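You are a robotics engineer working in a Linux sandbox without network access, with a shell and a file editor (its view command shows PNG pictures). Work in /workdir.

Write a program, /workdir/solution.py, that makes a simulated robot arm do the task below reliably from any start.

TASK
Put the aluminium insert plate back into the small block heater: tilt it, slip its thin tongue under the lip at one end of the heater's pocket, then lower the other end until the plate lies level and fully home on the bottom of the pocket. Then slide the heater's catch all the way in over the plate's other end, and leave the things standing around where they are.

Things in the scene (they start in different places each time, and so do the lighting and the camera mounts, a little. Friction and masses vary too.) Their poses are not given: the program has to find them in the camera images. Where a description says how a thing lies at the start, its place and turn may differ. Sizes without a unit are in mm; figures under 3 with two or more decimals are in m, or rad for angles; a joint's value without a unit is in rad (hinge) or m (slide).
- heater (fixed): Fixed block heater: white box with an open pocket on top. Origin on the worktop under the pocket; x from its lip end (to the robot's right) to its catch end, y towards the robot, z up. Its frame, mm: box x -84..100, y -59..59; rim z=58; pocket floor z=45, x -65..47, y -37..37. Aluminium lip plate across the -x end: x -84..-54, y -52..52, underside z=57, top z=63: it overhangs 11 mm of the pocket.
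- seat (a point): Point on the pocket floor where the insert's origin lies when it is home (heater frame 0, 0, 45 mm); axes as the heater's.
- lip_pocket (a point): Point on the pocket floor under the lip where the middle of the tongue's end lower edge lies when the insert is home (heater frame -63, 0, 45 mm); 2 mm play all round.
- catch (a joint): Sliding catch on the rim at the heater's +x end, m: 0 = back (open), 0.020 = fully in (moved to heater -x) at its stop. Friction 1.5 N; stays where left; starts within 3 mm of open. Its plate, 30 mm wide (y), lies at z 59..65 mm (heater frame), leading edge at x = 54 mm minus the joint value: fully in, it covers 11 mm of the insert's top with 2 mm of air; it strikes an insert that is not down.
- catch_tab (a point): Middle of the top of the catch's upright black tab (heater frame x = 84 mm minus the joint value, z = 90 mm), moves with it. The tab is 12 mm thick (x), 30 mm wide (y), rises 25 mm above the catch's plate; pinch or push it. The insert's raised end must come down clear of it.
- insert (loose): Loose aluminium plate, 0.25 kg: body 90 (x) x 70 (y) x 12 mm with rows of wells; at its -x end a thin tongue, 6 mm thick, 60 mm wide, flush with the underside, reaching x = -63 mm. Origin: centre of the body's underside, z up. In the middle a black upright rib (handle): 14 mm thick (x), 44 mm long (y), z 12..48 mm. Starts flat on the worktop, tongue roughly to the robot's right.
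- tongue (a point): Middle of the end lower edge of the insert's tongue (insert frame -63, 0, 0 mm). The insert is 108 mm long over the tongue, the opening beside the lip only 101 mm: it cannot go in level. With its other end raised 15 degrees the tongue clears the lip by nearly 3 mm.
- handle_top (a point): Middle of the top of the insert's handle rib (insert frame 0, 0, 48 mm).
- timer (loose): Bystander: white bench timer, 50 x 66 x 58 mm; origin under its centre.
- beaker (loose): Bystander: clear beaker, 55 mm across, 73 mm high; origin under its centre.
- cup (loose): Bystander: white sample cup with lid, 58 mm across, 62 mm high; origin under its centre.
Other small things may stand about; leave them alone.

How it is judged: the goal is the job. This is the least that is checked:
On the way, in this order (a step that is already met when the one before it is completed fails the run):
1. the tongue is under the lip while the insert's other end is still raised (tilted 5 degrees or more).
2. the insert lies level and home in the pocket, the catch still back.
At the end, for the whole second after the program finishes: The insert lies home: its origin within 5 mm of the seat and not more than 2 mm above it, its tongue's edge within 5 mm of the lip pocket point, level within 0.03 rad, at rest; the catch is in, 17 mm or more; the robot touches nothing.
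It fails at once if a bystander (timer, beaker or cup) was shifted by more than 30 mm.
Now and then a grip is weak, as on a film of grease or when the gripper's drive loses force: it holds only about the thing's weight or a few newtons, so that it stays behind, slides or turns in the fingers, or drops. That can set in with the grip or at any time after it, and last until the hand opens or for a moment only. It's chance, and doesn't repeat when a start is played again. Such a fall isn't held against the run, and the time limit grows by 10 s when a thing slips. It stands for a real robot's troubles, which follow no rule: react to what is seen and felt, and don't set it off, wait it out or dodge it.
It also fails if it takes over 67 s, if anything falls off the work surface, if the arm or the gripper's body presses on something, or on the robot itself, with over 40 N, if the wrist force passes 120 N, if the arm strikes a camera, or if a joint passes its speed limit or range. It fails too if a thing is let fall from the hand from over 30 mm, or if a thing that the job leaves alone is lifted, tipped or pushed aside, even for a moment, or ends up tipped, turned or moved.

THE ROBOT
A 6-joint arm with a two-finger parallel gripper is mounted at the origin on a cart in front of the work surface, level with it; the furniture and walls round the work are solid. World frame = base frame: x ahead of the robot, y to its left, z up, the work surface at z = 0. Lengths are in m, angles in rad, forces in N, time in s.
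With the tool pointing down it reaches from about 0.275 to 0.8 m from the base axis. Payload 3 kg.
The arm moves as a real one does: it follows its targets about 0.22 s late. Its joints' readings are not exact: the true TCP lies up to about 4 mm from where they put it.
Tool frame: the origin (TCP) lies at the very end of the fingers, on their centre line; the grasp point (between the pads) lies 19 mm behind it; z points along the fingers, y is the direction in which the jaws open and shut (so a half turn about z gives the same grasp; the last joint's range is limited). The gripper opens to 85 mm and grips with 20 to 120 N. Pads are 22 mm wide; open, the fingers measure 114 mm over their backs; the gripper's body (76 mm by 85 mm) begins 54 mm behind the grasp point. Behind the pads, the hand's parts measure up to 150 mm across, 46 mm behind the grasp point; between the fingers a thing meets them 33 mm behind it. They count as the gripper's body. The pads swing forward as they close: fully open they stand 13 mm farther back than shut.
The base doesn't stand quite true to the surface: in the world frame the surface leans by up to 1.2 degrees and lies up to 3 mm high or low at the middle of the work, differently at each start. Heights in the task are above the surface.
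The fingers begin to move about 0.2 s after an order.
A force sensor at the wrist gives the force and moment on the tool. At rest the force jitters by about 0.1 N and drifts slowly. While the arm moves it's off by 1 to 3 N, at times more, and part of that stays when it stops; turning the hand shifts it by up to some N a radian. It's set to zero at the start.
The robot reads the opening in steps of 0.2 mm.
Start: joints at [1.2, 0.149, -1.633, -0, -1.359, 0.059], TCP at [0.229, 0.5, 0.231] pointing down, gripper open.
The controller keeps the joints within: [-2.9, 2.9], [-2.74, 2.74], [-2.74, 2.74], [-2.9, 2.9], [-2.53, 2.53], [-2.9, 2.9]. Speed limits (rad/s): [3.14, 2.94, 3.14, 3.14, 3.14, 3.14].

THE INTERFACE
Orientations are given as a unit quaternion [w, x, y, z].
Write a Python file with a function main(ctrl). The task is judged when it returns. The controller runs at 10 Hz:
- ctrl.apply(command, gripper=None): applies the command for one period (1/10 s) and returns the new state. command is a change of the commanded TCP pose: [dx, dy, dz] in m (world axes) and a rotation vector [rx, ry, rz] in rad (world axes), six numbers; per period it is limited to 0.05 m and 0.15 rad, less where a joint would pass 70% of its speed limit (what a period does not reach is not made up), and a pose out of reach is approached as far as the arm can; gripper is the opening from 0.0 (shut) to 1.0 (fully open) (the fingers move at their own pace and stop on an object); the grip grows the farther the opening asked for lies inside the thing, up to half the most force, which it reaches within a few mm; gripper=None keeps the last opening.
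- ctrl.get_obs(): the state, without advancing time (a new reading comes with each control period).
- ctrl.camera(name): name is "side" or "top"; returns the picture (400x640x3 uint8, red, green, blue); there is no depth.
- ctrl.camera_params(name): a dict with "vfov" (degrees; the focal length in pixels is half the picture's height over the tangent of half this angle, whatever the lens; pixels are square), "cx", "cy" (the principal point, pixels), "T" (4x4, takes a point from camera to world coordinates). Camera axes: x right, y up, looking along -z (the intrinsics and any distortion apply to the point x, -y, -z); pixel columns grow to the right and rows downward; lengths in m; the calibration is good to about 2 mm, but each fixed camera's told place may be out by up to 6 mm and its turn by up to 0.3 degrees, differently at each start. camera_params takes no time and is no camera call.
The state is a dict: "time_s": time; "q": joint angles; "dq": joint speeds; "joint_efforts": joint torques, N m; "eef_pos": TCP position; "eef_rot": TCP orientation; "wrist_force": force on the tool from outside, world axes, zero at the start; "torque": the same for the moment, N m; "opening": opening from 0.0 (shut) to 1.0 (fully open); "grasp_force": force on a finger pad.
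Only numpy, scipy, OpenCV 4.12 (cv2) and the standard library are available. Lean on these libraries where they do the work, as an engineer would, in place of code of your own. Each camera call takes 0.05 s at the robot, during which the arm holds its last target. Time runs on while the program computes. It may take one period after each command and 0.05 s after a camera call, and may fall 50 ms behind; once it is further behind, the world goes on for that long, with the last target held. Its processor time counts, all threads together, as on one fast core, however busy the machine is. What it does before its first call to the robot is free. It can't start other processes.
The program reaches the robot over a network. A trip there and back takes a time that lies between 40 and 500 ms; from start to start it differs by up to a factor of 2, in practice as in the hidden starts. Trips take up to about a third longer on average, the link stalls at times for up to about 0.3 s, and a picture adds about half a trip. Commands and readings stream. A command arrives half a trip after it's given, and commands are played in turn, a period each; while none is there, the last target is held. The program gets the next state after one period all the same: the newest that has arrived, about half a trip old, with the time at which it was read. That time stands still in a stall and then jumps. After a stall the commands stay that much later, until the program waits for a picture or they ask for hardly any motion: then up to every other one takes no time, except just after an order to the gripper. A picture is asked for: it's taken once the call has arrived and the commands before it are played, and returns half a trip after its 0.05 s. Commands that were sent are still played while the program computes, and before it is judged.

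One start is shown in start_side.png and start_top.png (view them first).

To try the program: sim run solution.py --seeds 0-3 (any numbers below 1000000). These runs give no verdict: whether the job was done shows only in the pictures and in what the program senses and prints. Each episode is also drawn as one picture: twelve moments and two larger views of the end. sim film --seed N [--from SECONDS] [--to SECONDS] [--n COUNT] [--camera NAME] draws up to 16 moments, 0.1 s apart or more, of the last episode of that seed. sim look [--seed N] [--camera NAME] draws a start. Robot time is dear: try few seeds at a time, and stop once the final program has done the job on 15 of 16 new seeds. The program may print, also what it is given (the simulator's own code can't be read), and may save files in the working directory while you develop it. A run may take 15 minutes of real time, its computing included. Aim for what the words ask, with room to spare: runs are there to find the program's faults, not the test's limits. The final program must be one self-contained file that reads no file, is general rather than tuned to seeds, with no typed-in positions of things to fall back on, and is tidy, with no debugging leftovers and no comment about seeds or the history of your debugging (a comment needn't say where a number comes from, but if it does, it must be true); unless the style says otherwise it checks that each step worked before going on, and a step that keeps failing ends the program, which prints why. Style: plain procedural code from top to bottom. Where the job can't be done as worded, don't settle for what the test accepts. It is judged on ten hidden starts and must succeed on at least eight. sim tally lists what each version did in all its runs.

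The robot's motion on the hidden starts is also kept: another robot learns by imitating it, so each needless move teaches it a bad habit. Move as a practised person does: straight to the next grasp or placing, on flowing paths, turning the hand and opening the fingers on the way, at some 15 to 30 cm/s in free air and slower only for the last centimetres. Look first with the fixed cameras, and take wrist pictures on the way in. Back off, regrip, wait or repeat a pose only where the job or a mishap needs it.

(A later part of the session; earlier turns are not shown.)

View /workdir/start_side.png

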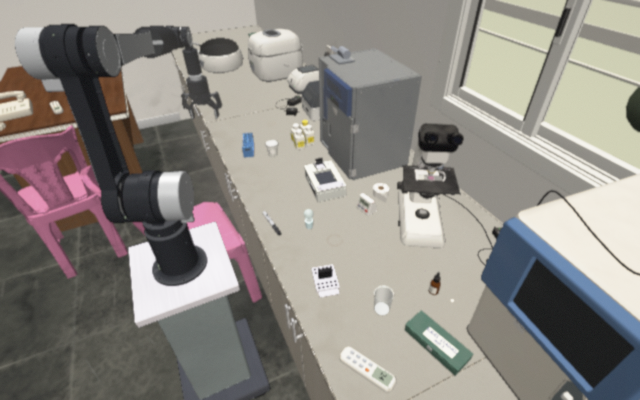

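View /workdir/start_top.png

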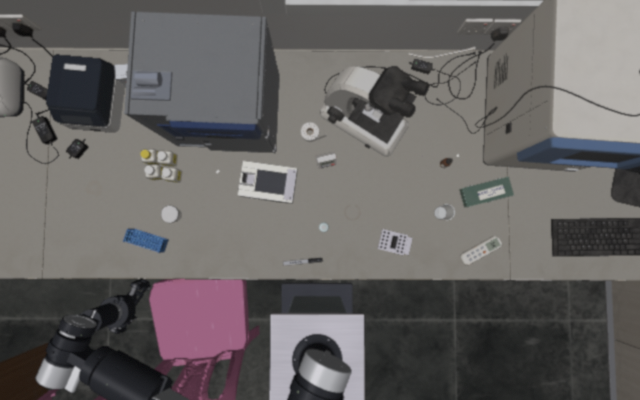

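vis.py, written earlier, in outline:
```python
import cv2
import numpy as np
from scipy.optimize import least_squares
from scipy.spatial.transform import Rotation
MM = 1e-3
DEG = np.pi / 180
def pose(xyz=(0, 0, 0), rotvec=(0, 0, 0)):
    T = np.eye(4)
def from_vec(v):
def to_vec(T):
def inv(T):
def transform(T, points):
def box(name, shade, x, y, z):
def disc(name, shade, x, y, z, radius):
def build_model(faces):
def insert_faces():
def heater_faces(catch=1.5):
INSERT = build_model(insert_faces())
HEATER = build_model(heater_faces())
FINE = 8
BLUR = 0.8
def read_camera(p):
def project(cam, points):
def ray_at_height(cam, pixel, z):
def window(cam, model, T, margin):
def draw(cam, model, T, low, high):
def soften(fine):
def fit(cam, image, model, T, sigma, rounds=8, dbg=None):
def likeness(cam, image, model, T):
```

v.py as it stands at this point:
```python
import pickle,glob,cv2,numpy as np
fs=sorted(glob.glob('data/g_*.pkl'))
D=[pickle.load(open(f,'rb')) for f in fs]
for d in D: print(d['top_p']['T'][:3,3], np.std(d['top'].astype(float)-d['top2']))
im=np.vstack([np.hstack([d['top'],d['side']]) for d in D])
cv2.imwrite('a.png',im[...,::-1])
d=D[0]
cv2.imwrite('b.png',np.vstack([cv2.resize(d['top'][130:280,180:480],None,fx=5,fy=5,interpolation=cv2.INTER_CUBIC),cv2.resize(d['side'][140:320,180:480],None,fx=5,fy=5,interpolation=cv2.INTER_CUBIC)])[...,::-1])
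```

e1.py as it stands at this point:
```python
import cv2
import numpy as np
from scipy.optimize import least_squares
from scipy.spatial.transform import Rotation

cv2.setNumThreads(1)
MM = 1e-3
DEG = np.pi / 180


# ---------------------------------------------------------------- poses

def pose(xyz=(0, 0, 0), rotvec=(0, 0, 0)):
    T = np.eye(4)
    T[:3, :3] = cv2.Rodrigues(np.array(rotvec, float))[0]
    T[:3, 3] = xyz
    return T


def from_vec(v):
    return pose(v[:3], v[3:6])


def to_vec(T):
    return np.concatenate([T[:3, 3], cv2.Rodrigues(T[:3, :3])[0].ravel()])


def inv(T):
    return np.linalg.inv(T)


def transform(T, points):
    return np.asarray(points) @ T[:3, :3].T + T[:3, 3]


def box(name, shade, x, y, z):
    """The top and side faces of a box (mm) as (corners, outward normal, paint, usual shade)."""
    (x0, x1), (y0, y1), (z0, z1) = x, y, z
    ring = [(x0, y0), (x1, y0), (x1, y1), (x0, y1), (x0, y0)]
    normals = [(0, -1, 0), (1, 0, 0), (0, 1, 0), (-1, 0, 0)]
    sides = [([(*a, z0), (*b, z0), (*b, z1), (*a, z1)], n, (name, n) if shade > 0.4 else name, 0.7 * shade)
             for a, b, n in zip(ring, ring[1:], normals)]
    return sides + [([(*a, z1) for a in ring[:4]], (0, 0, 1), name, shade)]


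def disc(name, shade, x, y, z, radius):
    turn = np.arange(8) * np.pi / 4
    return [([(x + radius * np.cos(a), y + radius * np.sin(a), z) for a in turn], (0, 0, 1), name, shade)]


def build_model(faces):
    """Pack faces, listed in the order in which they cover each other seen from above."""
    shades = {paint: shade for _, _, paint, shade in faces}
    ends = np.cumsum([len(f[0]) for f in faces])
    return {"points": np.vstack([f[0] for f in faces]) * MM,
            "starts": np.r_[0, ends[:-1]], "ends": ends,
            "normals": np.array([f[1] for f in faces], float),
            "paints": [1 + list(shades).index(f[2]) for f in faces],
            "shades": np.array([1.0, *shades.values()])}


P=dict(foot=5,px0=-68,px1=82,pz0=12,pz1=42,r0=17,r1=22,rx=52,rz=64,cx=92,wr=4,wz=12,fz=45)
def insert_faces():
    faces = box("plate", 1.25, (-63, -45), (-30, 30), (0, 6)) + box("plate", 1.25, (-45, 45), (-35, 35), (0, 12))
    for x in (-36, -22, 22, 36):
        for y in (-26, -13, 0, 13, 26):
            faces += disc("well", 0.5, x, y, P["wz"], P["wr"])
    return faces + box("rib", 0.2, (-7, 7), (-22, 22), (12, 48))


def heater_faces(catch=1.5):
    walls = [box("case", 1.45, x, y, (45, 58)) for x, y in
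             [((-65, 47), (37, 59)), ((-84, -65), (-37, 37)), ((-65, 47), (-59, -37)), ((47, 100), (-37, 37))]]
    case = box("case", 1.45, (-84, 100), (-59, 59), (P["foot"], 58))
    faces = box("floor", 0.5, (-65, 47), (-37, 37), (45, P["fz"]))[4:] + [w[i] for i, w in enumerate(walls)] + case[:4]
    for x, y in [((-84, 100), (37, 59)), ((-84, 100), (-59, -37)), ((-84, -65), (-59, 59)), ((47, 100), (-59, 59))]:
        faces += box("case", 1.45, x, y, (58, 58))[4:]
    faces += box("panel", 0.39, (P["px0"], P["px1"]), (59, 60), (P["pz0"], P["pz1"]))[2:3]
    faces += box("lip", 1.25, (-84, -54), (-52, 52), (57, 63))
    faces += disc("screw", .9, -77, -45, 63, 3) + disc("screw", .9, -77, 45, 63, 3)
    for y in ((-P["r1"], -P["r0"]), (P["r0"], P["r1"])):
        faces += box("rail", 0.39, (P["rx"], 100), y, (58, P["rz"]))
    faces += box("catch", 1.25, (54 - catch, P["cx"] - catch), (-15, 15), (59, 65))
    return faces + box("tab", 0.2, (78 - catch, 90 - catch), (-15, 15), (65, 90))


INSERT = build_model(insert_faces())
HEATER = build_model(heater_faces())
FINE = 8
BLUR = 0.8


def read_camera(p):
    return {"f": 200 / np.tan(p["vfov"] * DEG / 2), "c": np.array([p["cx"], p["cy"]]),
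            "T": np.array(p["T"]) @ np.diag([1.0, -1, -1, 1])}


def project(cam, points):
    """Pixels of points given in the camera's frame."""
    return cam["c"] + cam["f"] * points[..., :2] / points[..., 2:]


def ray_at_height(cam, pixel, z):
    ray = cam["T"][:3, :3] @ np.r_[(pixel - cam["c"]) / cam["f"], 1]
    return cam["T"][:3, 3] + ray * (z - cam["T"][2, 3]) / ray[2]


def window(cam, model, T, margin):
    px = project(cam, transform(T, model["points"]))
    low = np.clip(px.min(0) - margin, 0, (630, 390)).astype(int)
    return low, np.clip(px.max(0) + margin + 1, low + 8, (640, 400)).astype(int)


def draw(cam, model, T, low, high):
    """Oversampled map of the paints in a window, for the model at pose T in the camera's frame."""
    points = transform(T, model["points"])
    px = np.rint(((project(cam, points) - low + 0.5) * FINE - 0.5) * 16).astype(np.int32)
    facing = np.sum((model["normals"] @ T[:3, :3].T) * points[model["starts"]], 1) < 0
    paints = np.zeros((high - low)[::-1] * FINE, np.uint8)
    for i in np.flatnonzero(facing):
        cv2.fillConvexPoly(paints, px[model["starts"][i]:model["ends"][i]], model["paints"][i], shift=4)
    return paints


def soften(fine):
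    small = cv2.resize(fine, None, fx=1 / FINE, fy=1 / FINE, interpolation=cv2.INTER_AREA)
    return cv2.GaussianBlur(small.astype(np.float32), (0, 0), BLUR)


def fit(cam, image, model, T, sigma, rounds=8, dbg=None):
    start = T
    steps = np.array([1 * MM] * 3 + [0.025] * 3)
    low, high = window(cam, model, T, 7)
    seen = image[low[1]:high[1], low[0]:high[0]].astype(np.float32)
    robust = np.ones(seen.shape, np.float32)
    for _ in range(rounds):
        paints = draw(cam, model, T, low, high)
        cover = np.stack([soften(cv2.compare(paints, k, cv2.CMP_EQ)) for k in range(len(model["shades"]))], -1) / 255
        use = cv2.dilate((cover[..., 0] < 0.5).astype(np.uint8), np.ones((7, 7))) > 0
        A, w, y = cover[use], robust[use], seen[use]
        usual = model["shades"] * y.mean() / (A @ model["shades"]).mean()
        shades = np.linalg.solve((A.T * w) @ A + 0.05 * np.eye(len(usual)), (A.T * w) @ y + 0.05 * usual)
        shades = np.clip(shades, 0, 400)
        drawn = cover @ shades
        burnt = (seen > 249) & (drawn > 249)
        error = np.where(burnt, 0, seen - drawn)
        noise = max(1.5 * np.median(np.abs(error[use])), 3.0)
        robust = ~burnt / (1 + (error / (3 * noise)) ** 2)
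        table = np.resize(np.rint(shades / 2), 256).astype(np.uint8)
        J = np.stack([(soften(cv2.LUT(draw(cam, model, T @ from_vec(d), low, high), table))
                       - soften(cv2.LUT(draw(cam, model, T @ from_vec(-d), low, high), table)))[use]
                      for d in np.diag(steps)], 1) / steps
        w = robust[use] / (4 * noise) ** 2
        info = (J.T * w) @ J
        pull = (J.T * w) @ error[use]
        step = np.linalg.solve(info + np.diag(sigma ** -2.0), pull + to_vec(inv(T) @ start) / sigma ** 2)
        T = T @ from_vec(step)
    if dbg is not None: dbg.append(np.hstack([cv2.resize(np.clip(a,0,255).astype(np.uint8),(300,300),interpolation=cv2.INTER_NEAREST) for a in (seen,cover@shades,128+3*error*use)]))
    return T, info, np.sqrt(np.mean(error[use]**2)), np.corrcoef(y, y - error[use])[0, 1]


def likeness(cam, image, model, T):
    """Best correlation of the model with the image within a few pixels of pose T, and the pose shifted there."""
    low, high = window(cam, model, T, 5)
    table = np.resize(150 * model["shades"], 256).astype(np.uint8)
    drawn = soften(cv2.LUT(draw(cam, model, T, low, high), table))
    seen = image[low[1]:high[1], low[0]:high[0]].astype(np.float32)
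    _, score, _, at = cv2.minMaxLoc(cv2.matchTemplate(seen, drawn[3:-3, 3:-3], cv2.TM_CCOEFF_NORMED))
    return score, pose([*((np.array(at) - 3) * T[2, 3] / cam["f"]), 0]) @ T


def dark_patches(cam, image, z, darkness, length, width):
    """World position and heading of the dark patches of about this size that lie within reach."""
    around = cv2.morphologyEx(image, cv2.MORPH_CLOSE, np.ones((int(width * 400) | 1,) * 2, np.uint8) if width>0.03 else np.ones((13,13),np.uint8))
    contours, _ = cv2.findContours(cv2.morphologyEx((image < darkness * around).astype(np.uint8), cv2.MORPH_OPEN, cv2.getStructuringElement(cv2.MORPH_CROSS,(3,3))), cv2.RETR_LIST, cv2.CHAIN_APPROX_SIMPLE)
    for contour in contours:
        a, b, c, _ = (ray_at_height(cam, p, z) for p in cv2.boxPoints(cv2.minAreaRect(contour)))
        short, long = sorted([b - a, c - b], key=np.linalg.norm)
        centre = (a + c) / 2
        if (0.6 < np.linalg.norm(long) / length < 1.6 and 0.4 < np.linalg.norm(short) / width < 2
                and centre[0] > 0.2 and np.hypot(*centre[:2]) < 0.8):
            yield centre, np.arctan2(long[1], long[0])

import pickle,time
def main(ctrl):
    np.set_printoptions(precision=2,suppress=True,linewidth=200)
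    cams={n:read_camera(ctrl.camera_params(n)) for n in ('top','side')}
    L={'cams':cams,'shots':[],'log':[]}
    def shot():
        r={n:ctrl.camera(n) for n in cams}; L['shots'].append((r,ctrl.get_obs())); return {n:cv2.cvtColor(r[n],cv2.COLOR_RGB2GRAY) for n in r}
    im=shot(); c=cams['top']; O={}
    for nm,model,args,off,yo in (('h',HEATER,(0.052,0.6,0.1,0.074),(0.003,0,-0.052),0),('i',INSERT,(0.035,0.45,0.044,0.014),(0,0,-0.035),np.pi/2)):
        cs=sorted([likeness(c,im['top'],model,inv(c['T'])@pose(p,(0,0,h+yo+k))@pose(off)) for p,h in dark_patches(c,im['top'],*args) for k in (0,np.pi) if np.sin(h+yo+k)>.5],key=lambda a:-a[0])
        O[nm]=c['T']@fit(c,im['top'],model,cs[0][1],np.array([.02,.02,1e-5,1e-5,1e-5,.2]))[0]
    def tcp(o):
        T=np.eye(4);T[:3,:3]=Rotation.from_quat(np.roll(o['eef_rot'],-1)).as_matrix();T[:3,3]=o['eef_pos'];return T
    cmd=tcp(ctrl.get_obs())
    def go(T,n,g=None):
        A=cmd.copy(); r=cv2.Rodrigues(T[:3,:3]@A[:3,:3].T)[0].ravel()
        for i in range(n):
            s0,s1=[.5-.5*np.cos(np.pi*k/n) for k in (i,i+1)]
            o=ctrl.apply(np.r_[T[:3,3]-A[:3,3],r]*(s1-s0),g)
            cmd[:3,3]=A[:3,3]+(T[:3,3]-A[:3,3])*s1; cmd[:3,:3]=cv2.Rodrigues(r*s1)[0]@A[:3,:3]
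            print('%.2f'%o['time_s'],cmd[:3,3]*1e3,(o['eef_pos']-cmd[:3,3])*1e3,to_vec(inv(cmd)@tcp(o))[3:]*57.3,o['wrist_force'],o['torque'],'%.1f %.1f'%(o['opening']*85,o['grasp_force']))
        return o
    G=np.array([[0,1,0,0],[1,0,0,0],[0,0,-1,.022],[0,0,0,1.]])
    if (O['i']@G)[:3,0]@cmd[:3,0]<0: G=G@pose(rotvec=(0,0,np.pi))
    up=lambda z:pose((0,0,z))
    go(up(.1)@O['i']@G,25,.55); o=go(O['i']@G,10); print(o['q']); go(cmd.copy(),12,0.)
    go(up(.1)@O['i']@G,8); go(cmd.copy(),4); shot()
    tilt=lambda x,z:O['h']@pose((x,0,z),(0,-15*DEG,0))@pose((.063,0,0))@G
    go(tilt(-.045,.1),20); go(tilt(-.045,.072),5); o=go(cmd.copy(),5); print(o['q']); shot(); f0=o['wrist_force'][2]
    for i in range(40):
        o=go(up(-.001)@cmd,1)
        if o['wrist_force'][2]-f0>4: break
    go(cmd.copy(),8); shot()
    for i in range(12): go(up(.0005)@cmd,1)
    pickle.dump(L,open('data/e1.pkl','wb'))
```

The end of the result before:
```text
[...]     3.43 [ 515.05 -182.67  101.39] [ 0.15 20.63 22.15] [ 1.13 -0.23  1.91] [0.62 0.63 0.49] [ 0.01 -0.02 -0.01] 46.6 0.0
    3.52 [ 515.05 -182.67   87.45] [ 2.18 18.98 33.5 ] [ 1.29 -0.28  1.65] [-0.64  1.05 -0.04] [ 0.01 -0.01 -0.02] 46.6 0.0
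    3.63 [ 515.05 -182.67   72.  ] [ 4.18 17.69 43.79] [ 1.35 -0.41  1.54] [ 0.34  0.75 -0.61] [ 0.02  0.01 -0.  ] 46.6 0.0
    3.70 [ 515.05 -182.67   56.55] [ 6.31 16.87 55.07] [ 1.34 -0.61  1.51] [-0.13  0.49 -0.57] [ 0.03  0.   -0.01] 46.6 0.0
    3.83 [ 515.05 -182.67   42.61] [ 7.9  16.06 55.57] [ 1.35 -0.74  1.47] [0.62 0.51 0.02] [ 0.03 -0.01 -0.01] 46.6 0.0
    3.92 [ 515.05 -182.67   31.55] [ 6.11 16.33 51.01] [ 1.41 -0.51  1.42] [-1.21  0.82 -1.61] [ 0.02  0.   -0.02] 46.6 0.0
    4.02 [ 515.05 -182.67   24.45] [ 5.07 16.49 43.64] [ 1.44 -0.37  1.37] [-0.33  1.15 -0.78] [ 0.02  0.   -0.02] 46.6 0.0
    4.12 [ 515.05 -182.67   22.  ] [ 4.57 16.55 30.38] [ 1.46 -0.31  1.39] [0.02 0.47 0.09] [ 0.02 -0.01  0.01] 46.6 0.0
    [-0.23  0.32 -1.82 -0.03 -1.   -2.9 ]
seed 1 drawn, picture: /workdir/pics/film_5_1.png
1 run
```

```bash
cd /workdir; sed -i 's/if (O\[.i.\]@G)\[:3,0\]@cmd\[:3,0\]<0: G=/G=/; s/@G,25,.55/@G,32,.55/' e1.py; sim run e1.py --seeds 1 | sed '4,34d' | cut -c1-170
```

```text
seed 1: ran (17.69 s, 0.18 s of it while the program computed)
  peaks (forces smoothed over 0.04 s; joint_speed as a share of its limit): {'wrist_N': 20.84, 'joint_speed': 0.28}
  printed:
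    3.83 [ 515.05 -182.67  122.  ] [-12.11  25.26   6.04] [ 0.03  0.14 -3.2 ] [-0.23 -0.25 -0.43] [-0.01  0.    0.  ] 46.6 0.0
    3.92 [ 515.05 -182.67  119.55] [-6.89 14.71  6.09] [ 0.02  0.09 -1.85] [-1.55  0.01 -1.42] [-0.03 -0.01 -0.  ] 46.6 0.0
    4.02 [ 515.05 -182.67  112.45] [-3.87  8.03 11.43] [ 0.01  0.04 -0.98] [-0.87  0.27 -0.63] [-0.02 -0.01 -0.  ] 46.6 0.0
    4.12 [ 515.05 -182.67  101.39] [-1.74  3.5  21.21] [ 0.01  0.02 -0.4 ] [-0.6  -0.13  0.07] [-0.01 -0.01  0.01] 46.6 0.0
    4.23 [ 515.05 -182.67   87.45] [-0.58  1.58 32.91] [ 0.01  0.07 -0.16] [-0.57 -0.11 -0.17] [ 0.    0.02 -0.  ] 46.6 0.0
    4.33 [ 515.05 -182.67   72.  ] [ 1.12  0.62 44.77] [ 0.04  0.23 -0.08] [-0.67  0.21  0.34] [ 0.01  0.02 -0.01] 46.6 0.0
    4.43 [ 515.05 -182.67   56.55] [ 4.23 -0.52 53.14] [ 0.09  0.55 -0.04] [-0.27 -0.2   1.21] [-0.01  0.   -0.01] 46.6 0.0
    4.53 [ 515.05 -182.67   42.61] [ 3.76 -0.49 55.56] [ 0.08  0.47 -0.02] [1.03 0.62 0.84] [-0.  0. -0.] 46.6 0.0
    4.63 [ 515.05 -182.67   31.55] [ 1.89 -0.03 49.77] [ 0.04  0.23 -0.01] [1.1  0.31 0.11] [-0.    0.02 -0.01] 46.6 0.0
    4.73 [ 515.05 -182.67   24.45] [ 1.04  0.14 41.39] [ 0.02  0.11 -0.  ] [-0.07  0.3   0.96] [-0.    0.01 -0.  ] 46.6 0.0
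    4.83 [ 515.05 -182.67   22.  ] [ 0.66  0.2  30.72] [0.01 0.07 0.  ] [-0.49  0.62 -0.55] [0.   0.01 0.  ] 46.6 0.0
    [-0.28  0.32 -1.81  0.   -1.01  0.16]
    4.93 [ 515.05 -182.67   22.  ] [ 0.32  0.28 17.55] [0.01 0.03 0.01] [-0.99  0.04 -0.24] [ 0.01  0.01 -0.  ] 46.6 0.0
    5.03 [ 515.05 -182.67   22.  ] [0.05 0.32 8.83] [0.   0.   0.01] [-0.92 -0.1   0.18] [-0.01  0.01 -0.01] 46.6 0.0
    5.12 [ 515.05 -182.67   22.  ] [-0.01  0.34  4.22] [0.   0.   0.01] [-0.34  0.03  0.15] [-0.    0.01  0.01] 46.6 0.0
    5.23 [ 515.05 -182.67   22.  ] [0.13 0.31 2.02] [0.01 0.04 0.01] [-0.43  0.79 -0.15] [0.   0.01 0.01] 40.9 0.0
    5.33 [ 515.05 -182.67   22.  ] [0.35 0.23 1.43] [0.02 0.08 0.01] [-0.76  0.4  -0.02] [-0.01  0.   -0.01] 26.1 0.0
    5.42 [ 515.05 -182.67   22.  ] [0.41 0.29 1.24] [0.03 0.09 0.02] [1.4  8.24 8.71] [ 1.11 -0.23 -0.15] 13.6 12.6
    5.53 [ 515.05 -182.67   22.  ] [0.57 0.19 1.38] [0.02 0.12 0.01] [-0.94  2.47 16.76] [-0.01  0.25 -0.06] 12.9 62.3
    5.61 [ 515.05 -182.67   22.  ] [0.58 0.19 1.39] [0.02 0.12 0.01] [-1.06  2.5  16.84] [-0.03  0.26 -0.06] 12.9 62.3
    5.73 [ 515.05 -182.67   22.  ] [0.55 0.19 1.36] [0.02 0.12 0.01] [-1.02  2.51 16.83] [-0.03  0.26 -0.06] 12.9 62.3
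    5.83 [ 515.05 -182.67   22.  ] [0.58 0.19 1.38] [0.02 0.12 0.01] [-0.98  2.37 16.91] [-0.01  0.26 -0.07] 12.9 62.3
    5.93 [ 515.05 -182.67   22.  ] [0.59 0.2  1.39] [0.02 0.12 0.01] [-1.01  2.45 16.75] [-0.02  0.27 -0.06] 12.9 62.3
    6.03 [ 515.05 -182.67   22.  ] [0.61 0.2  1.41] [0.02 0.12 0.  ] [-1.11  2.43 16.85] [-0.03  0.27 -0.06] 12.9 62.3
    6.13 [ 515.05 -182.67   25.81] [ 0.58  0.17 -2.42] [0.02 0.12 0.01] [-0.96  2.58 16.83] [-0.02  0.27 -0.06] 12.9 62.3
    6.23 [ 515.05 -182.67   36.64] [  0.58   0.18 -13.27] [0.02 0.12 0.01] [-0.98  2.56 16.71] [-0.02  0.27 -0.06] 12.9 62.3
    6.33 [ 515.05 -182.67   52.87] [  0.56   0.19 -29.51] [0.02 0.12 0.01] [-1.15  2.68 16.78] [-0.01  0.26 -0.06] 12.9 62.3
    6.43 [ 515.05 -182.67   72.  ] [  0.51   0.2  -48.58] [0.02 0.12 0.  ] [1.32 0.83 6.44] [-0.33 -0.09 -0.  ] 12.9 60.8
    6.53 [ 515.05 -182.67   91.13] [ -2.33   1.04 -64.05] [-0.05 -0.33  0.01] [-0.46  0.7  -3.91] [ 0.04  0.02 -0.01] 12.9 59.4
    6.60 [ 515.05 -182.67  107.36] [ -5.06   1.8  -73.4 ] [-0.11 -0.69  0.01] [-1.69  0.58 -4.59] [ 0.04  0.11 -0.  ] 12.9 59.4
    6.70 [ 515.05 -182.67  118.19] [ -4.32   1.6  -66.76] [-0.09 -0.57  0.01] [-2.44 -2.1  -1.98] [ 0.    0.02 -0.01] 12.9 59.4
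    6.83 [ 515.05 -182.67  122.  ] [ -1.93   0.91 -46.43] [-0.03 -0.23  0.01] [-0.95  0.38 -3.76] [ 0.01  0.02 -0.  ] 12.9 59.4
    6.93 [ 515.05 -182.67  122.  ] [ -1.76   0.86 -28.56] [-0.03 -0.2   0.01] [-2.21  0.41 -2.39] [0.02 0.02 0.  ] 12.9 59.4
    7.03 [ 515.05 -182.67  122.  ] [ -1.2    0.72 -15.99] [-0.01 -0.12  0.01] [-0.95  0.11 -1.9 ] [0.02 0.02 0.01] 12.9 59.4
    7.12 [ 515.05 -182.67  122.  ] [-0.32  0.45 -6.82] [0.01 0.01 0.01] [-1.05  1.02 -1.3 ] [ 0.    0.02 -0.  ] 12.9 59.4
    7.21 [ 515.05 -182.67  122.  ] [-0.11  0.4  -3.21] [0.01 0.04 0.01] [-0.93  0.07 -2.66] [ 0.01  0.02 -0.01] 12.9 59.4
    7.84 [ 515.54 -180.28  122.1 ] [-0.41 -2.06  0.31] [-0.08  0.08  0.26] [-0.73  0.34 -2.48] [ 0.02  0.03 -0.01] 12.9 59.4
    7.91 [ 517.   -173.17  122.38] [-1.86 -9.18  0.04] [-0.34  0.18  1.  ] [-0.56  0.14 -2.56] [ 0.02  0.01 -0.  ] 12.9 59.4
    8.04 [ 519.39 -161.51  122.85] [ -4.28 -20.82  -0.31] [-0.77  0.34  2.21] [-0.71  0.07 -2.58] [0.01 0.03 0.  ] 12.9 59.4
    8.13 [ 522.66 -145.6   123.49] [ -7.65 -36.71  -0.64] [-1.36  0.55  3.86] [-0.52  0.27 -2.53] [ 0.02  0.01 -0.01] 12.9 59.4
    8.23 [ 526.73 -125.82  124.28] [-11.06 -53.95  -0.8 ] [-2.1   0.81  5.43] [-1.25 -0.3  -3.11] [-0.09  0.05 -0.01] 12.9 59.4
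    8.32 [ 531.48 -102.66  125.21] [-13.76 -69.28  -1.24] [-2.65  1.05  7.  ] [-1.56 -0.73 -2.52] [-0.05  0.05 -0.01] 12.9 59.4
    8.44 [536.82 -76.69 126.25] [-14.73 -76.47  -1.6 ] [-2.85  1.18  7.86] [-0.98 -0.29 -2.95] [-0.04  0.03  0.01] 12.9 59.5
    8.53 [542.6  -48.55 127.37] [-17.19 -87.31  -2.52] [-3.26  1.29  9.01] [-1.49 -0.08 -2.68] [-0.06  0.02 -0.01] 12.9 59.5
    8.62 [548.68 -18.93 128.56] [-20.15 -96.94  -3.88] [-3.63  1.32 10.06] [-0.43  1.13 -3.25] [-0.07  0.06 -0.01] 12.9 59.4
    8.74 [554.92  11.43 129.78] [-20.33 -99.35  -2.9 ] [-3.73  1.46 10.28] [-0.7  -1.18 -3.83] [-0.09  0.03 -0.01] 12.9 59.5
    8.82 [561.15  41.8  130.99] [ -21.2  -107.85   -0.92] [-4.04  1.82 11.11] [ 0.01 -1.64 -2.9 ] [-0.1   0.06 -0.01] 12.9 59.5
    8.94 [567.24  71.41 132.18] [ -19.63 -104.64    1.38] [-3.92  2.   10.73] [-1.93  0.2  -3.78] [-0.12  0.04 -0.01] 12.9 59.5
    9.04 [573.02  99.55 133.31] [ -19.32 -103.32    1.55] [-3.88  1.99 10.58] [ 0.07 -0.92 -3.42] [-0.13  0.05  0.  ] 12.9 59.5
    9.14 [578.35 125.52 134.35] [-18.56 -99.41   1.71] [-3.74  1.92 10.17] [-1.    0.54 -1.89] [-0.16  0.02  0.  ] 12.9 59.5
    9.24 [583.11 148.68 135.28] [-17.24 -93.02   2.11] [-3.52  1.83  9.5 ] [ 0.5   0.18 -1.66] [-0.17  0.02 -0.  ] 12.9 59.5
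    9.33 [587.17 168.46 136.07] [-16.04 -86.56   2.49] [-3.28  1.74  8.83] [-0.78 -0.57 -2.26] [-0.19  0.   -0.01] 12.9 59.5
    9.43 [590.44 184.38 136.71] [-13.91 -75.52   3.05] [-2.88  1.59  7.69] [-0.7   0.6  -1.85] [-0.19  0.    0.  ] 12.9 59.5
    9.53 [592.83 196.03 137.17] [-11.49 -62.55   3.57] [-2.41  1.4   6.35] [-1.29  0.48 -2.8 ] [-0.22 -0.01 -0.  ] 12.9 59.5
    9.63 [594.29 203.14 137.46] [ -8.69 -47.95   3.19] [-1.85  1.11  4.88] [-1.3  -0.15 -2.41] [-0.22 -0.03 -0.  ] 12.9 59.5
    9.73 [594.78 205.53 137.56] [ -5.88 -32.37   1.81] [-1.25  0.72  3.32] [ 0.41  0.04 -2.4 ] [-0.24 -0.04 -0.  ] 12.9 59.5
    9.84 [594.78 205.53 134.88] [ -3.3  -17.57   3.38] [-0.69  0.37  1.83] [-0.01 -0.22 -1.81] [-0.25 -0.04  0.  ] 12.9 59.5
    9.94 [594.78 205.53 127.88] [-1.64 -8.42 10.04] [-0.34  0.19  0.9 ] [-0.26  0.22 -3.15] [-0.24 -0.06 -0.01] 12.9 59.5
    10.03 [594.78 205.53 119.23] [-0.71 -3.74 18.36] [-0.16  0.12  0.42] [ 0.07  0.02 -2.62] [-0.26 -0.06 -0.  ] 12.9 59.5
    10.14 [594.78 205.53 112.23] [-1.06 -1.49 23.37] [-0.05 -0.06  0.15] [ 0.08 -0.54 -2.04] [-0.28 -0.03  0.01] 12.9 59.5
    10.22 [594.78 205.53 109.56] [-1.38 -0.85 23.54] [ 0.01 -0.2   0.05] [-0.6  -0.75 -1.91] [-0.3   0.02  0.02] 12.9 59.5
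    10.33 [594.78 205.53 109.56] [ 2.35  0.42 18.12] [ 0.    0.27 -0.06] [ 0.79 -0.5  -2.1 ] [-0.27 -0.1  -0.01] 12.9 59.4
    10.44 [594.78 205.53 109.56] [ 2.44  0.57 10.61] [ 0.    0.28 -0.06] [-0.35 -0.16 -1.75] [-0.3  -0.06  0.01] 12.9 59.4
    10.54 [594.78 205.53 109.56] [0.94 0.3  4.73] [ 0.01  0.09 -0.01] [-0.68 -0.4  -3.61] [-0.31 -0.04  0.02] 12.9 59.4
    10.62 [594.78 205.53 109.56] [0.47 0.23 2.47] [0.   0.05 0.  ] [ 0.19 -0.28 -3.38] [-0.31 -0.05  0.  ] 12.9 59.4
    10.72 [594.78 205.53 109.56] [0.47 0.28 1.64] [ 0.    0.08 -0.01] [-0.34 -0.19 -2.81] [-0.29 -0.05 -0.01] 12.9 59.4
    [ 0.25  0.46 -1.5   0.28 -1.2  -0.12]
    11.31 [594.78 205.53 108.56] [0.15 0.24 1.59] [-0.    0.06 -0.  ] [-0.19 -0.03 -2.69] [-0.29 -0.05  0.02] 12.9 59.4
    11.40 [594.78 205.53 107.56] [0.15 0.24 2.57] [-0.    0.06 -0.  ] [-0.1  -0.08 -2.58] [-0.3  -0.05 -0.  ] 12.9 59.4
    11.53 [594.78 205.53 106.56] [0.16 0.25 3.38] [-0.    0.07  0.  ] [-0.15 -0.25 -2.69] [-0.3  -0.04  0.01] 12.9 59.4
    11.62 [594.78 205.53 105.56] [0.16 0.21 3.73] [-0.01  0.07 -0.01] [-0.33 -0.26 -2.68] [-0.29 -0.05  0.  ] 12.9 59.4
    11.73 [594.78 205.53 104.56] [0.13 0.14 3.74] [-0.02  0.06  0.  ] [-0.22 -0.32 -2.76] [-0.3  -0.05  0.01] 12.9 59.4
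    11.81 [594.78 205.53 103.56] [0.13 0.13 4.03] [-0.03  0.06 -0.02] [-0.43 -0.03 -2.75] [-0.3  -0.04  0.01] 12.9 59.4
    11.93 [594.78 205.53 102.56] [0.14 0.07 3.88] [-0.03  0.05 -0.02] [-0.15 -0.37 -2.41] [-0.31 -0.06  0.  ] 12.9 59.4
    12.03 [594.78 205.53 101.56] [0.07 0.47 3.95] [0.04 0.07 0.01] [ 0.05 -0.3  -2.61] [-0.3  -0.04  0.  ] 12.9 59.4
    12.13 [594.78 205.53 100.56] [0.08 0.42 3.92] [0.03 0.06 0.01] [-0.32 -0.1  -2.68] [-0.3  -0.06 -0.01] 12.9 59.4
    12.22 [594.78 205.53  99.56] [0.1  0.37 4.16] [0.02 0.06 0.  ] [-0.06 -0.02 -2.3 ] [-0.31 -0.05  0.01] 12.9 59.4
    12.32 [594.78 205.53  98.56] [0.11 0.33 4.13] [ 0.01  0.06 -0.  ] [-0.1  -0.25 -2.56] [-0.29 -0.05  0.  ] 12.9 59.4
    12.43 [594.78 205.53  97.56] [0.12 0.26 4.07] [-0.    0.06 -0.  ] [-0.39 -0.38 -2.31] [-0.31 -0.05  0.  ] 12.9 59.4
    12.51 [594.78 205.53  96.56] [0.1  0.22 4.32] [-0.01  0.06 -0.01] [-0.61  0.09 -1.88] [-0.29 -0.05  0.02] 12.9 59.4
    12.63 [594.78 205.53  95.56] [0.13 0.15 4.09] [-0.02  0.06 -0.01] [-0.46  0.09 -2.04] [-0.29 -0.06 -0.  ] 12.9 59.4
    12.72 [594.78 205.53  94.56] [0.16 0.1  4.18] [-0.03  0.06 -0.02] [-0.62 -0.24 -2.23] [-0.29 -0.05  0.  ] 12.9 59.4
    12.82 [594.78 205.53  93.56] [0.15 0.09 4.24] [-0.03  0.06 -0.02] [-0.25 -0.16 -2.47] [-0.31 -0.05  0.01] 12.9 59.4
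    12.93 [594.78 205.53  92.56] [0.07 0.46 4.12] [0.03 0.06 0.01] [-0.02  0.1  -2.4 ] [-0.3  -0.05  0.  ] 12.9 59.4
    13.03 [594.78 205.53  91.56] [0.08 0.4  4.13] [0.02 0.06 0.  ] [-0.42 -0.11 -2.22] [-0.29 -0.05  0.  ] 12.9 59.4
    13.12 [594.78 205.53  90.56] [0.08 0.35 4.27] [0.01 0.06 0.  ] [-0.31  0.21 -2.37] [-0.29 -0.04  0.  ] 12.9 59.4
    13.22 [594.78 205.53  89.56] [0.11 0.28 4.2 ] [-0.    0.06 -0.01] [-0.14 -0.15 -2.41] [-0.29 -0.05  0.01] 12.9 59.4
    13.32 [594.78 205.53  88.56] [0.14 0.23 4.19] [-0.01  0.06 -0.01] [-0.11  0.26 -2.64] [-0.31 -0.05  0.  ] 12.9 59.4
    13.41 [594.78 205.53  87.56] [0.14 0.19 4.36] [-0.02  0.06 -0.01] [-0.35 -0.29 -2.64] [-0.3  -0.04  0.01] 12.9 59.4
    13.53 [594.78 205.53  86.56] [0.15 0.11 4.17] [-0.03  0.06 -0.02] [-0.23  0.02 -2.73] [-0.29 -0.06 -0.  ] 12.9 59.4
    13.62 [594.78 205.53  85.56] [0.13 0.22 4.2 ] [-0.01  0.06 -0.01] [-0.19 -0.43 -1.53] [-0.36 -0.08 -0.  ] 12.9 59.6
    13.72 [594.78 205.53  84.56] [0.26 0.48 4.63] [ 0.02  0.09 -0.01] [-1.76 -0.26  3.39] [-0.2   0.06  0.03] 12.9 60.3
    13.82 [594.78 205.53  84.56] [0.51 0.57 4.31] [ 0.03  0.12 -0.03] [-2.54 -0.22  7.54] [-0.05  0.14  0.06] 12.9 60.9
    13.91 [594.78 205.53  84.56] [0.79 0.7  4.  ] [ 0.03  0.16 -0.05] [-3.95 -0.09 12.4 ] [0.05 0.23 0.1 ] 12.9 61.5
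    14.02 [594.78 205.53  84.56] [1.03 0.84 3.72] [ 0.04  0.2  -0.06] [-5.16 -0.16 16.8 ] [0.15 0.34 0.14] 12.9 62.2
    14.13 [594.78 205.53  84.56] [1.18 0.9  3.6 ] [ 0.05  0.22 -0.07] [-5.78 -0.02 18.82] [0.2  0.37 0.13] 12.9 62.5
    14.22 [594.78 205.53  84.56] [1.21 0.91 3.54] [ 0.05  0.23 -0.08] [-5.93 -0.05 19.46] [0.21 0.41 0.15] 12.9 62.6
    14.32 [594.78 205.53  84.56] [1.24 0.91 3.54] [ 0.05  0.23 -0.08] [-6.06 -0.03 19.77] [0.2  0.44 0.14] 12.9 62.6
    14.43 [594.78 205.53  84.56] [1.24 0.91 3.53] [ 0.05  0.23 -0.08] [-6.16 -0.11 19.72] [0.2  0.45 0.14] 12.9 62.6
    14.53 [594.78 205.53  84.56] [1.24 0.92 3.54] [ 0.05  0.23 -0.08] [-6.24 -0.16 19.87] [0.19 0.46 0.15] 12.9 62.6
    15.13 [594.78 205.53  85.06] [1.24 0.93 3.04] [ 0.05  0.23 -0.08] [-6.18 -0.09 19.95] [0.21 0.45 0.15] 12.9 62.6
    15.22 [594.78 205.53  85.56] [1.24 0.94 2.52] [ 0.05  0.23 -0.08] [-6.2  -0.09 19.92] [0.2  0.45 0.15] 12.9 62.6
    15.33 [594.78 205.53  86.06] [1.24 0.93 2.04] [ 0.05  0.23 -0.08] [-6.24 -0.12 19.83] [0.21 0.45 0.15] 12.9 62.6
    15.43 [594.78 205.53  86.56] [1.24 0.92 1.53] [ 0.05  0.23 -0.08] [-6.18 -0.15 20.03] [0.2  0.45 0.16] 12.9 62.6
    15.53 [594.78 205.53  87.06] [1.23 0.94 1.03] [ 0.05  0.23 -0.08] [-6.21 -0.1  19.82] [0.19 0.45 0.14] 12.9 62.6
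    15.63 [594.78 205.53  87.56] [1.22 0.92 0.5 ] [ 0.05  0.23 -0.08] [-6.2  -0.15 19.78] [0.19 0.45 0.15] 12.9 62.6
    15.72 [594.78 205.53  88.06] [1.23 0.92 0.02] [ 0.05  0.23 -0.08] [-6.17 -0.22 19.89] [0.2  0.47 0.15] 12.9 62.6
    15.83 [594.78 205.53  88.56] [ 1.23  0.93 -0.46] [ 0.05  0.23 -0.08] [-6.21 -0.1  19.92] [0.21 0.45 0.15] 12.9 62.6
    15.94 [594.78 205.53  89.06] [ 1.24  0.93 -0.95] [ 0.05  0.24 -0.08] [-6.18 -0.15 19.93] [0.2  0.45 0.13] 12.9 62.6
    16.04 [594.78 205.53  89.56] [ 1.25  0.94 -1.44] [ 0.05  0.24 -0.08] [-6.29 -0.09 19.77] [0.2  0.46 0.14] 12.9 62.6
    16.13 [594.78 205.53  90.06] [ 1.23  0.93 -1.97] [ 0.05  0.23 -0.08] [-6.33 -0.05 19.86] [0.2  0.46 0.14] 12.9 62.6
    16.23 [594.78 205.53  90.56] [ 1.24  0.95 -2.47] [ 0.05  0.24 -0.08] [-6.36 -0.08 19.92] [0.2  0.46 0.14] 12.9 62.6
seed 1 drawn, picture: /workdir/pics/film_6_1.png
1 run
```

```bash
cd /workdir; cat > v.py <<'E'
from vis import *
import pickle
L=pickle.load(open('data/e1.pkl','rb'));R=[]
for n in ('top','side'):
    c=L['cams'][n];r=[]
    for im,o in L['shots'][1:]:
        u,v=project(c,transform(inv(c['T']),o['eef_pos'])).astype(int)
        r.append(cv2.resize(im[n][v-50:v+50,u-50:u+50,::-1],None,fx=6,fy=6,interpolation=cv2.INTER_CUBIC))
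    R.append(np.hstack(r))
cv2.imwrite('b.png',np.vstack(R))
E
python3 v.py
```

View /workdir/b.png

View /workdir/pics/film_6_1.png

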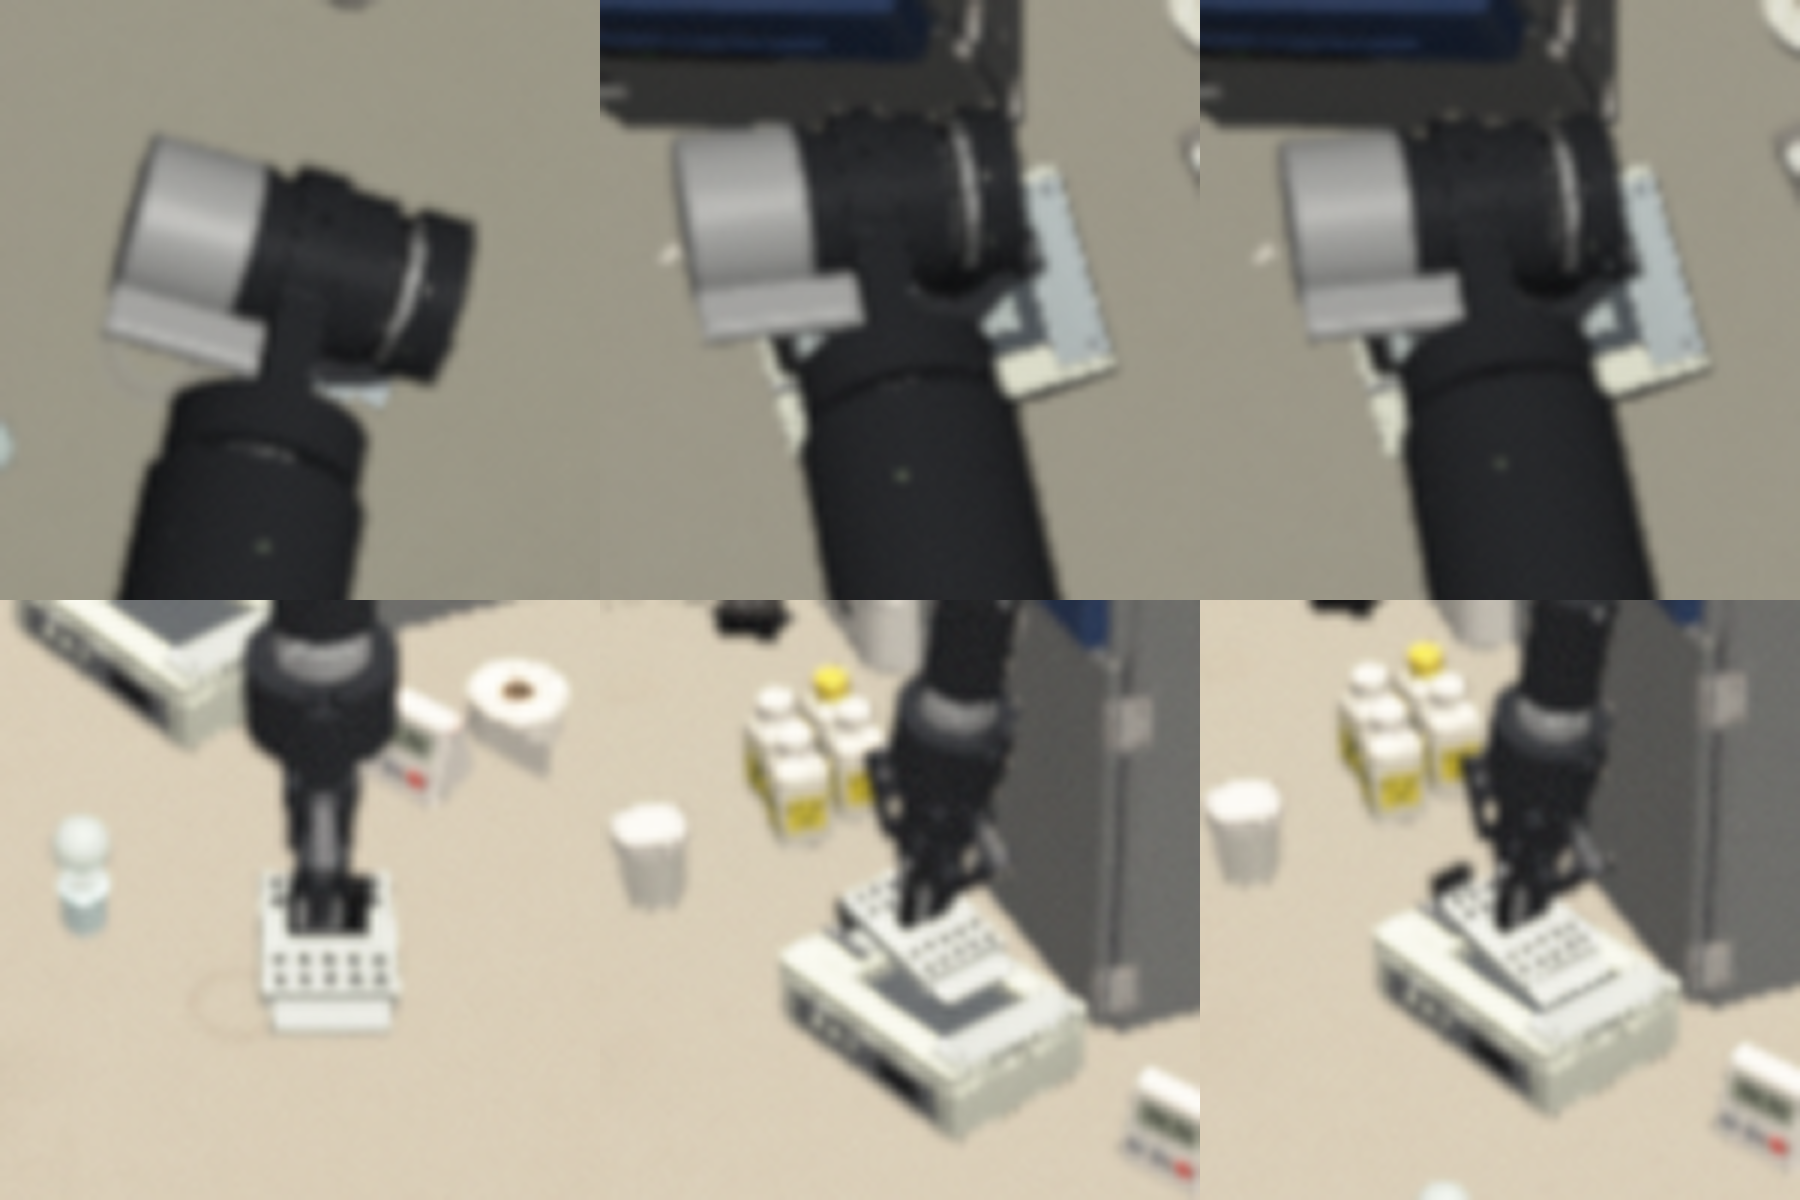

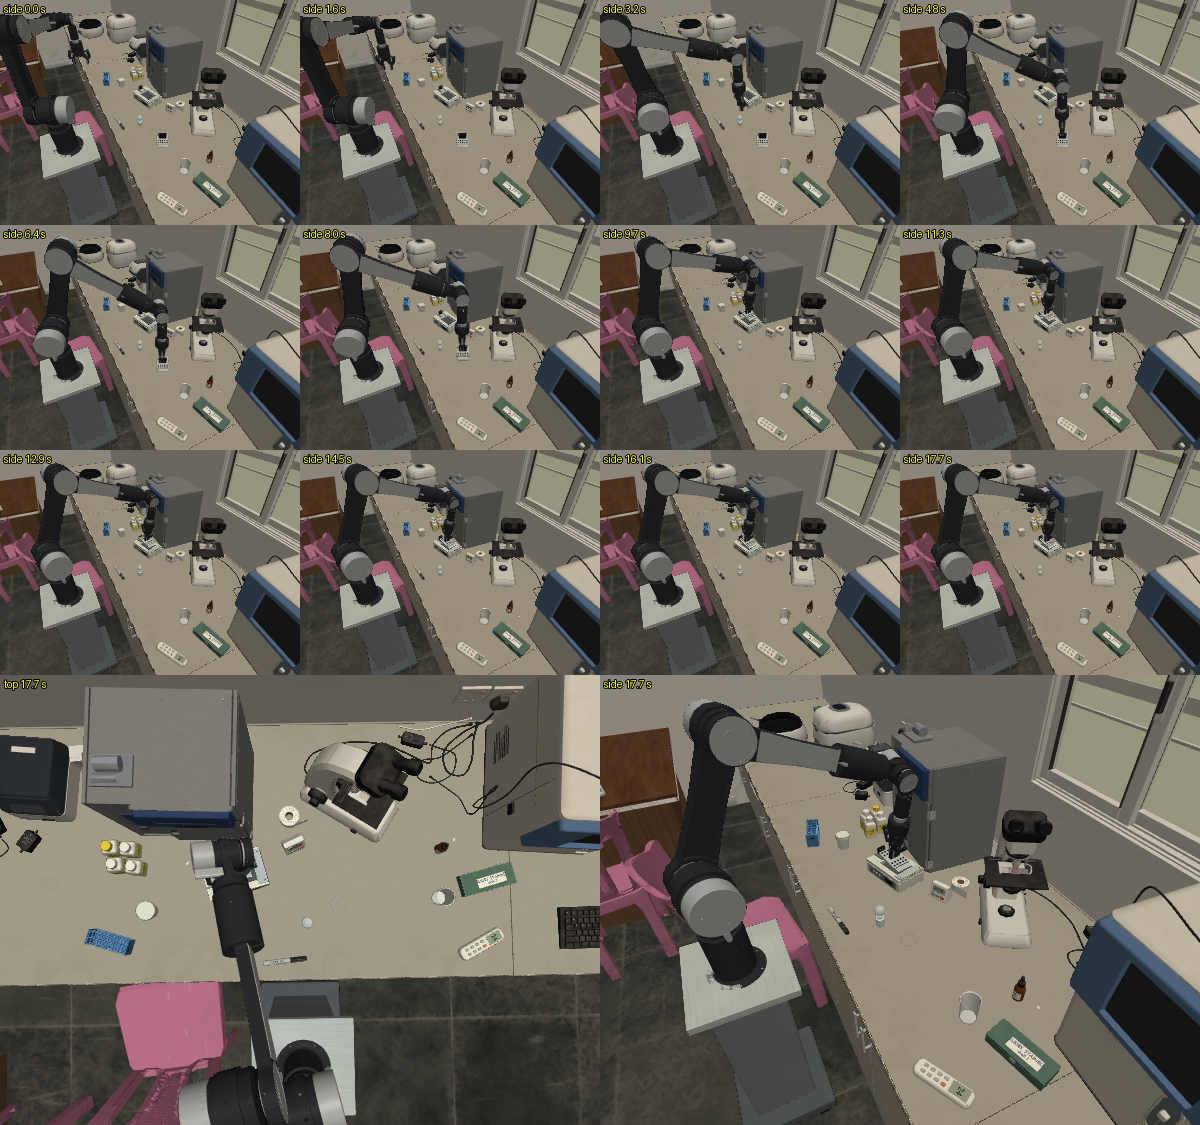

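```bash
cd /workdir; sed -e "s/data\/e1.pkl/data\/e2.pkl/; s/    for i in range(12): go(up(.0005)@cmd,1)/    for dz in [.0005]*26+[-.0003]*10: go(up(dz)@cmd,1)/; s/to_vec(inv(cmd)@tcp(o))\[3:\]\*57.3/o['joint_efforts'][:3]/; s/go(cmd.copy(),8); shot()/go(cmd.copy(),6)/; s/go(cmd.copy(),4); shot()/pass/" e1.py > e2.py; sim run e2.py --seeds 0 | tail -54 | cut -c1-170
```

```text
seed 0: stopped at 4.73 s: the force at the wrist passed 120 N (4.73 s, 0.17 s of it while the program computed)
  peaks (forces smoothed over 0.04 s; joint_speed as a share of its limit): {'wrist_N': 120.31, 'joint_speed': 0.19}
  printed:
    0.63 [229.43 499.84 230.48] [-0.39 -0.07  0.26] [ -0.07 -39.87  20.12] [-0.02 -0.01 -0.08] [-0.    0.02  0.  ] 85.0 0.0
    0.72 [230.58 500.04 229.7 ] [-1.54 -0.28  1.04] [ -0.26 -39.62  20.15] [0.   0.02 0.02] [-0.    0.   -0.01] 85.0 0.0
    0.84 [232.48 500.38 228.4 ] [-3.41 -0.61  2.36] [ -2.27 -36.41  21.35] [ 0.03 -0.03 -0.08] [0.   0.01 0.  ] 85.0 0.0
    0.94 [235.12 500.84 226.61] [-6.07 -1.07  4.15] [ -6.69 -27.81  23.64] [-0.11 -0.37 -0.2 ] [-0.01  0.    0.01] 73.0 0.0
    1.05 [238.47 501.43 224.33] [-9.42 -1.66  6.43] [-14.93  -8.45  28.13] [-0.12  0.12 -0.02] [0.01 0.01 0.01] 57.5 0.0
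    1.14 [242.49 502.14 221.58] [-12.16  -2.46   8.84] [-13.78   5.59  33.82] [-0.1   0.35  0.13] [-0.01  0.01  0.01] 46.9 0.0
    1.23 [247.15 502.97 218.41] [-14.32  -2.64  10.48] [-13.49   2.7   32.42] [0.15 0.04 0.02] [-0.    0.01  0.  ] 46.6 0.0
    1.32 [252.41 503.9  214.82] [-15.78  -2.71  11.52] [-13.23  -0.14  31.64] [-0.79  0.18 -0.17] [-0.    0.01  0.  ] 46.6 0.0
    1.43 [258.21 504.92 210.87] [-16.98  -2.87  12.16] [-13.17  -0.87  31.82] [ 0.19 -0.57 -0.25] [-0.   -0.01 -0.01] 46.6 0.0
    1.54 [264.49 506.03 206.59] [-18.25  -3.15  12.95] [-13.31  -0.38  31.96] [-0.44  0.68 -0.06] [-0.01  0.    0.  ] 46.6 0.0
    1.65 [271.2  507.22 202.01] [-19.5   -3.39  13.83] [-13.3   -0.6   31.93] [0.3  0.63 0.73] [ 0. -0.  0.] 46.6 0.0
    1.74 [278.28 508.46 197.19] [-21.62  -3.75  15.29] [-13.59   0.1   32.08] [0.31 0.3  0.14] [-0.01 -0.01 -0.  ] 46.6 0.0
    1.85 [285.65 509.77 192.17] [-22.55  -3.86  15.97] [-13.62   0.16  32.05] [ 0.59 -0.25 -0.4 ] [ 0.   -0.01 -0.01] 46.6 0.0
    1.95 [293.24 511.11 186.99] [-23.7   -4.02  16.73] [-13.65  -0.2   32.06] [ 1.25 -0.02 -0.46] [-0.  0. -0.] 46.6 0.0
    2.05 [300.98 512.47 181.72] [-24.52  -4.15  17.33] [-13.65  -0.6   32.09] [1.32 0.11 0.16] [-0.01 -0.01 -0.01] 46.6 0.0
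    2.15 [308.79 513.85 176.39] [-25.13  -4.25  17.73] [-13.6   -0.97  32.05] [-0.45  0.57 -0.5 ] [-0.01 -0.01 -0.  ] 46.6 0.0
    2.25 [316.61 515.23 171.06] [-25.49  -4.29  17.98] [-13.56  -1.41  32.07] [ 0.64 -0.2   0.86] [-0.01 -0.01  0.  ] 46.6 0.0
    2.34 [324.35 516.6  165.78] [-26.24  -4.4   18.47] [-13.51  -1.9   32.02] [ 0.67  0.6  -0.12] [-0.01 -0.    0.  ] 46.6 0.0
    2.44 [331.94 517.94 160.61] [-26.13  -4.36  18.36] [-13.48  -2.5   31.99] [ 0.29  0.7  -0.92] [-0.01 -0.01 -0.01] 46.6 0.0
    2.53 [339.31 519.24 155.59] [-26.36  -4.41  18.56] [-13.37  -3.07  31.92] [-1.74 -0.49  0.32] [-0.01 -0.01 -0.  ] 46.6 0.0
    2.64 [346.39 520.49 150.77] [-25.09  -4.16  17.67] [-13.23  -3.8   31.87] [ 0.41 -0.39 -0.24] [-0.01 -0.02  0.  ] 46.6 0.0
    2.74 [353.1  521.68 146.19] [-24.21  -4.02  17.05] [-13.23  -4.5   31.76] [ 0.83  0.8  -1.37] [ 0.   -0.01  0.  ] 46.6 0.0
    2.85 [359.38 522.79 141.91] [-22.5   -3.72  15.84] [-13.06  -5.4   31.7 ] [ 0.77 -1.25  0.59] [-0.02 -0.02 -0.  ] 46.6 0.0
    2.95 [365.18 523.81 137.95] [-21.17  -3.48  14.95] [-12.95  -6.24  31.56] [ 1.   -0.29  0.54] [-0.02 -0.02 -0.02] 46.6 0.0
    3.03 [370.44 524.74 134.37] [-20.77  -3.44  14.63] [-12.88  -6.9   31.48] [ 0.95 -1.11  1.31] [-0.02 -0.02 -0.01] 46.6 0.0
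    3.15 [375.1  525.56 131.19] [-17.99  -2.97  12.67] [-12.7   -7.93  31.37] [ 0.74 -0.38 -0.34] [-0.02 -0.03  0.  ] 46.6 0.0
    3.25 [379.12 526.27 128.45] [-16.12  -2.64  11.39] [-12.59  -8.84  31.19] [ 0.61 -0.83  0.31] [-0.01 -0.01  0.  ] 46.6 0.0
    3.34 [382.47 526.87 126.17] [-14.54  -2.37  10.26] [-12.48  -9.59  31.1 ] [ 0.64 -1.35 -0.49] [-0.02 -0.02 -0.01] 46.6 0.0
    3.45 [385.1  527.33 124.37] [-11.92  -1.97   8.44] [-12.32 -10.47  30.96] [ 0.12 -0.6   0.72] [-0.02 -0.03 -0.  ] 46.6 0.0
    3.55 [387.01 527.67 123.08] [-9.66 -1.58  6.85] [-12.2  -11.34  30.83] [ 0.8  -1.21 -0.78] [-0.02 -0.01  0.  ] 46.6 0.0
    3.62 [388.15 527.87 122.29] [-8.1  -1.29  5.78] [-12.08 -11.77  30.85] [ 0.09 -1.03 -1.04] [-0.02 -0.01 -0.01] 46.6 0.0
    3.74 [388.54 527.94 122.03] [-5.01 -0.65  3.7 ] [-11.92 -12.86  30.58] [ 0.34 -0.94 -0.29] [-0.02 -0.01 -0.  ] 46.6 0.0
    3.84 [388.54 527.94 119.59] [-2.86 -0.22  4.67] [-11.82 -13.64  30.45] [ 0.79 -0.63  0.15] [-0.03 -0.02 -0.  ] 46.6 0.0
    3.95 [388.54 527.94 112.48] [-1.39  0.08 10.73] [-11.74 -13.27  30.11] [ 0.39 -0.42 -0.22] [-0.03 -0.02  0.  ] 46.6 0.0
    4.05 [388.54 527.94 101.42] [-0.67  0.33 20.72] [-11.89 -10.24  28.87] [ 0.43 -0.71  0.07] [-0.03 -0.02 -0.01] 46.6 0.0
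    4.15 [388.54 527.94  87.48] [ 0.2   1.27 32.49] [-12.02  -7.02  19.31] [ 0.54 -1.11  0.1 ] [-0.03 -0.01 -0.01] 46.6 0.0
    4.24 [388.54 527.94  72.03] [ 1.55  3.21 44.2 ] [-12.07  -5.37   3.63] [ 0.91 -0.97  1.09] [-0.01 -0.02 -0.  ] 46.6 0.0
    4.34 [388.54 527.94  56.58] [ 1.94  3.72 50.34] [-12.1   -3.98   4.13] [ 0.14 -0.99 -0.09] [-0.02 -0.01 -0.01] 46.6 0.0
    4.43 [388.54 527.94  42.64] [ 1.07  2.39 51.18] [-12.12  -5.72   7.39] [-0.19 -0.61  0.08] [-0.02 -0.01 -0.01] 46.6 0.0
    4.55 [388.54 527.94  31.58] [ 0.66  1.1  44.26] [-12.25  -7.99   7.83] [ 1.44  0.28 -0.86] [-0.03 -0.   -0.02] 46.6 0.0
    4.64 [388.54 527.94  24.48] [ 0.53  0.72 37.63] [-12.26 -10.08   7.78] [ 1.44 -0.6  -0.34] [-0.04 -0.01 -0.01] 46.6 0.0
seed 0 drawn, picture: /workdir/pics/film_7_0.png
1 run
```

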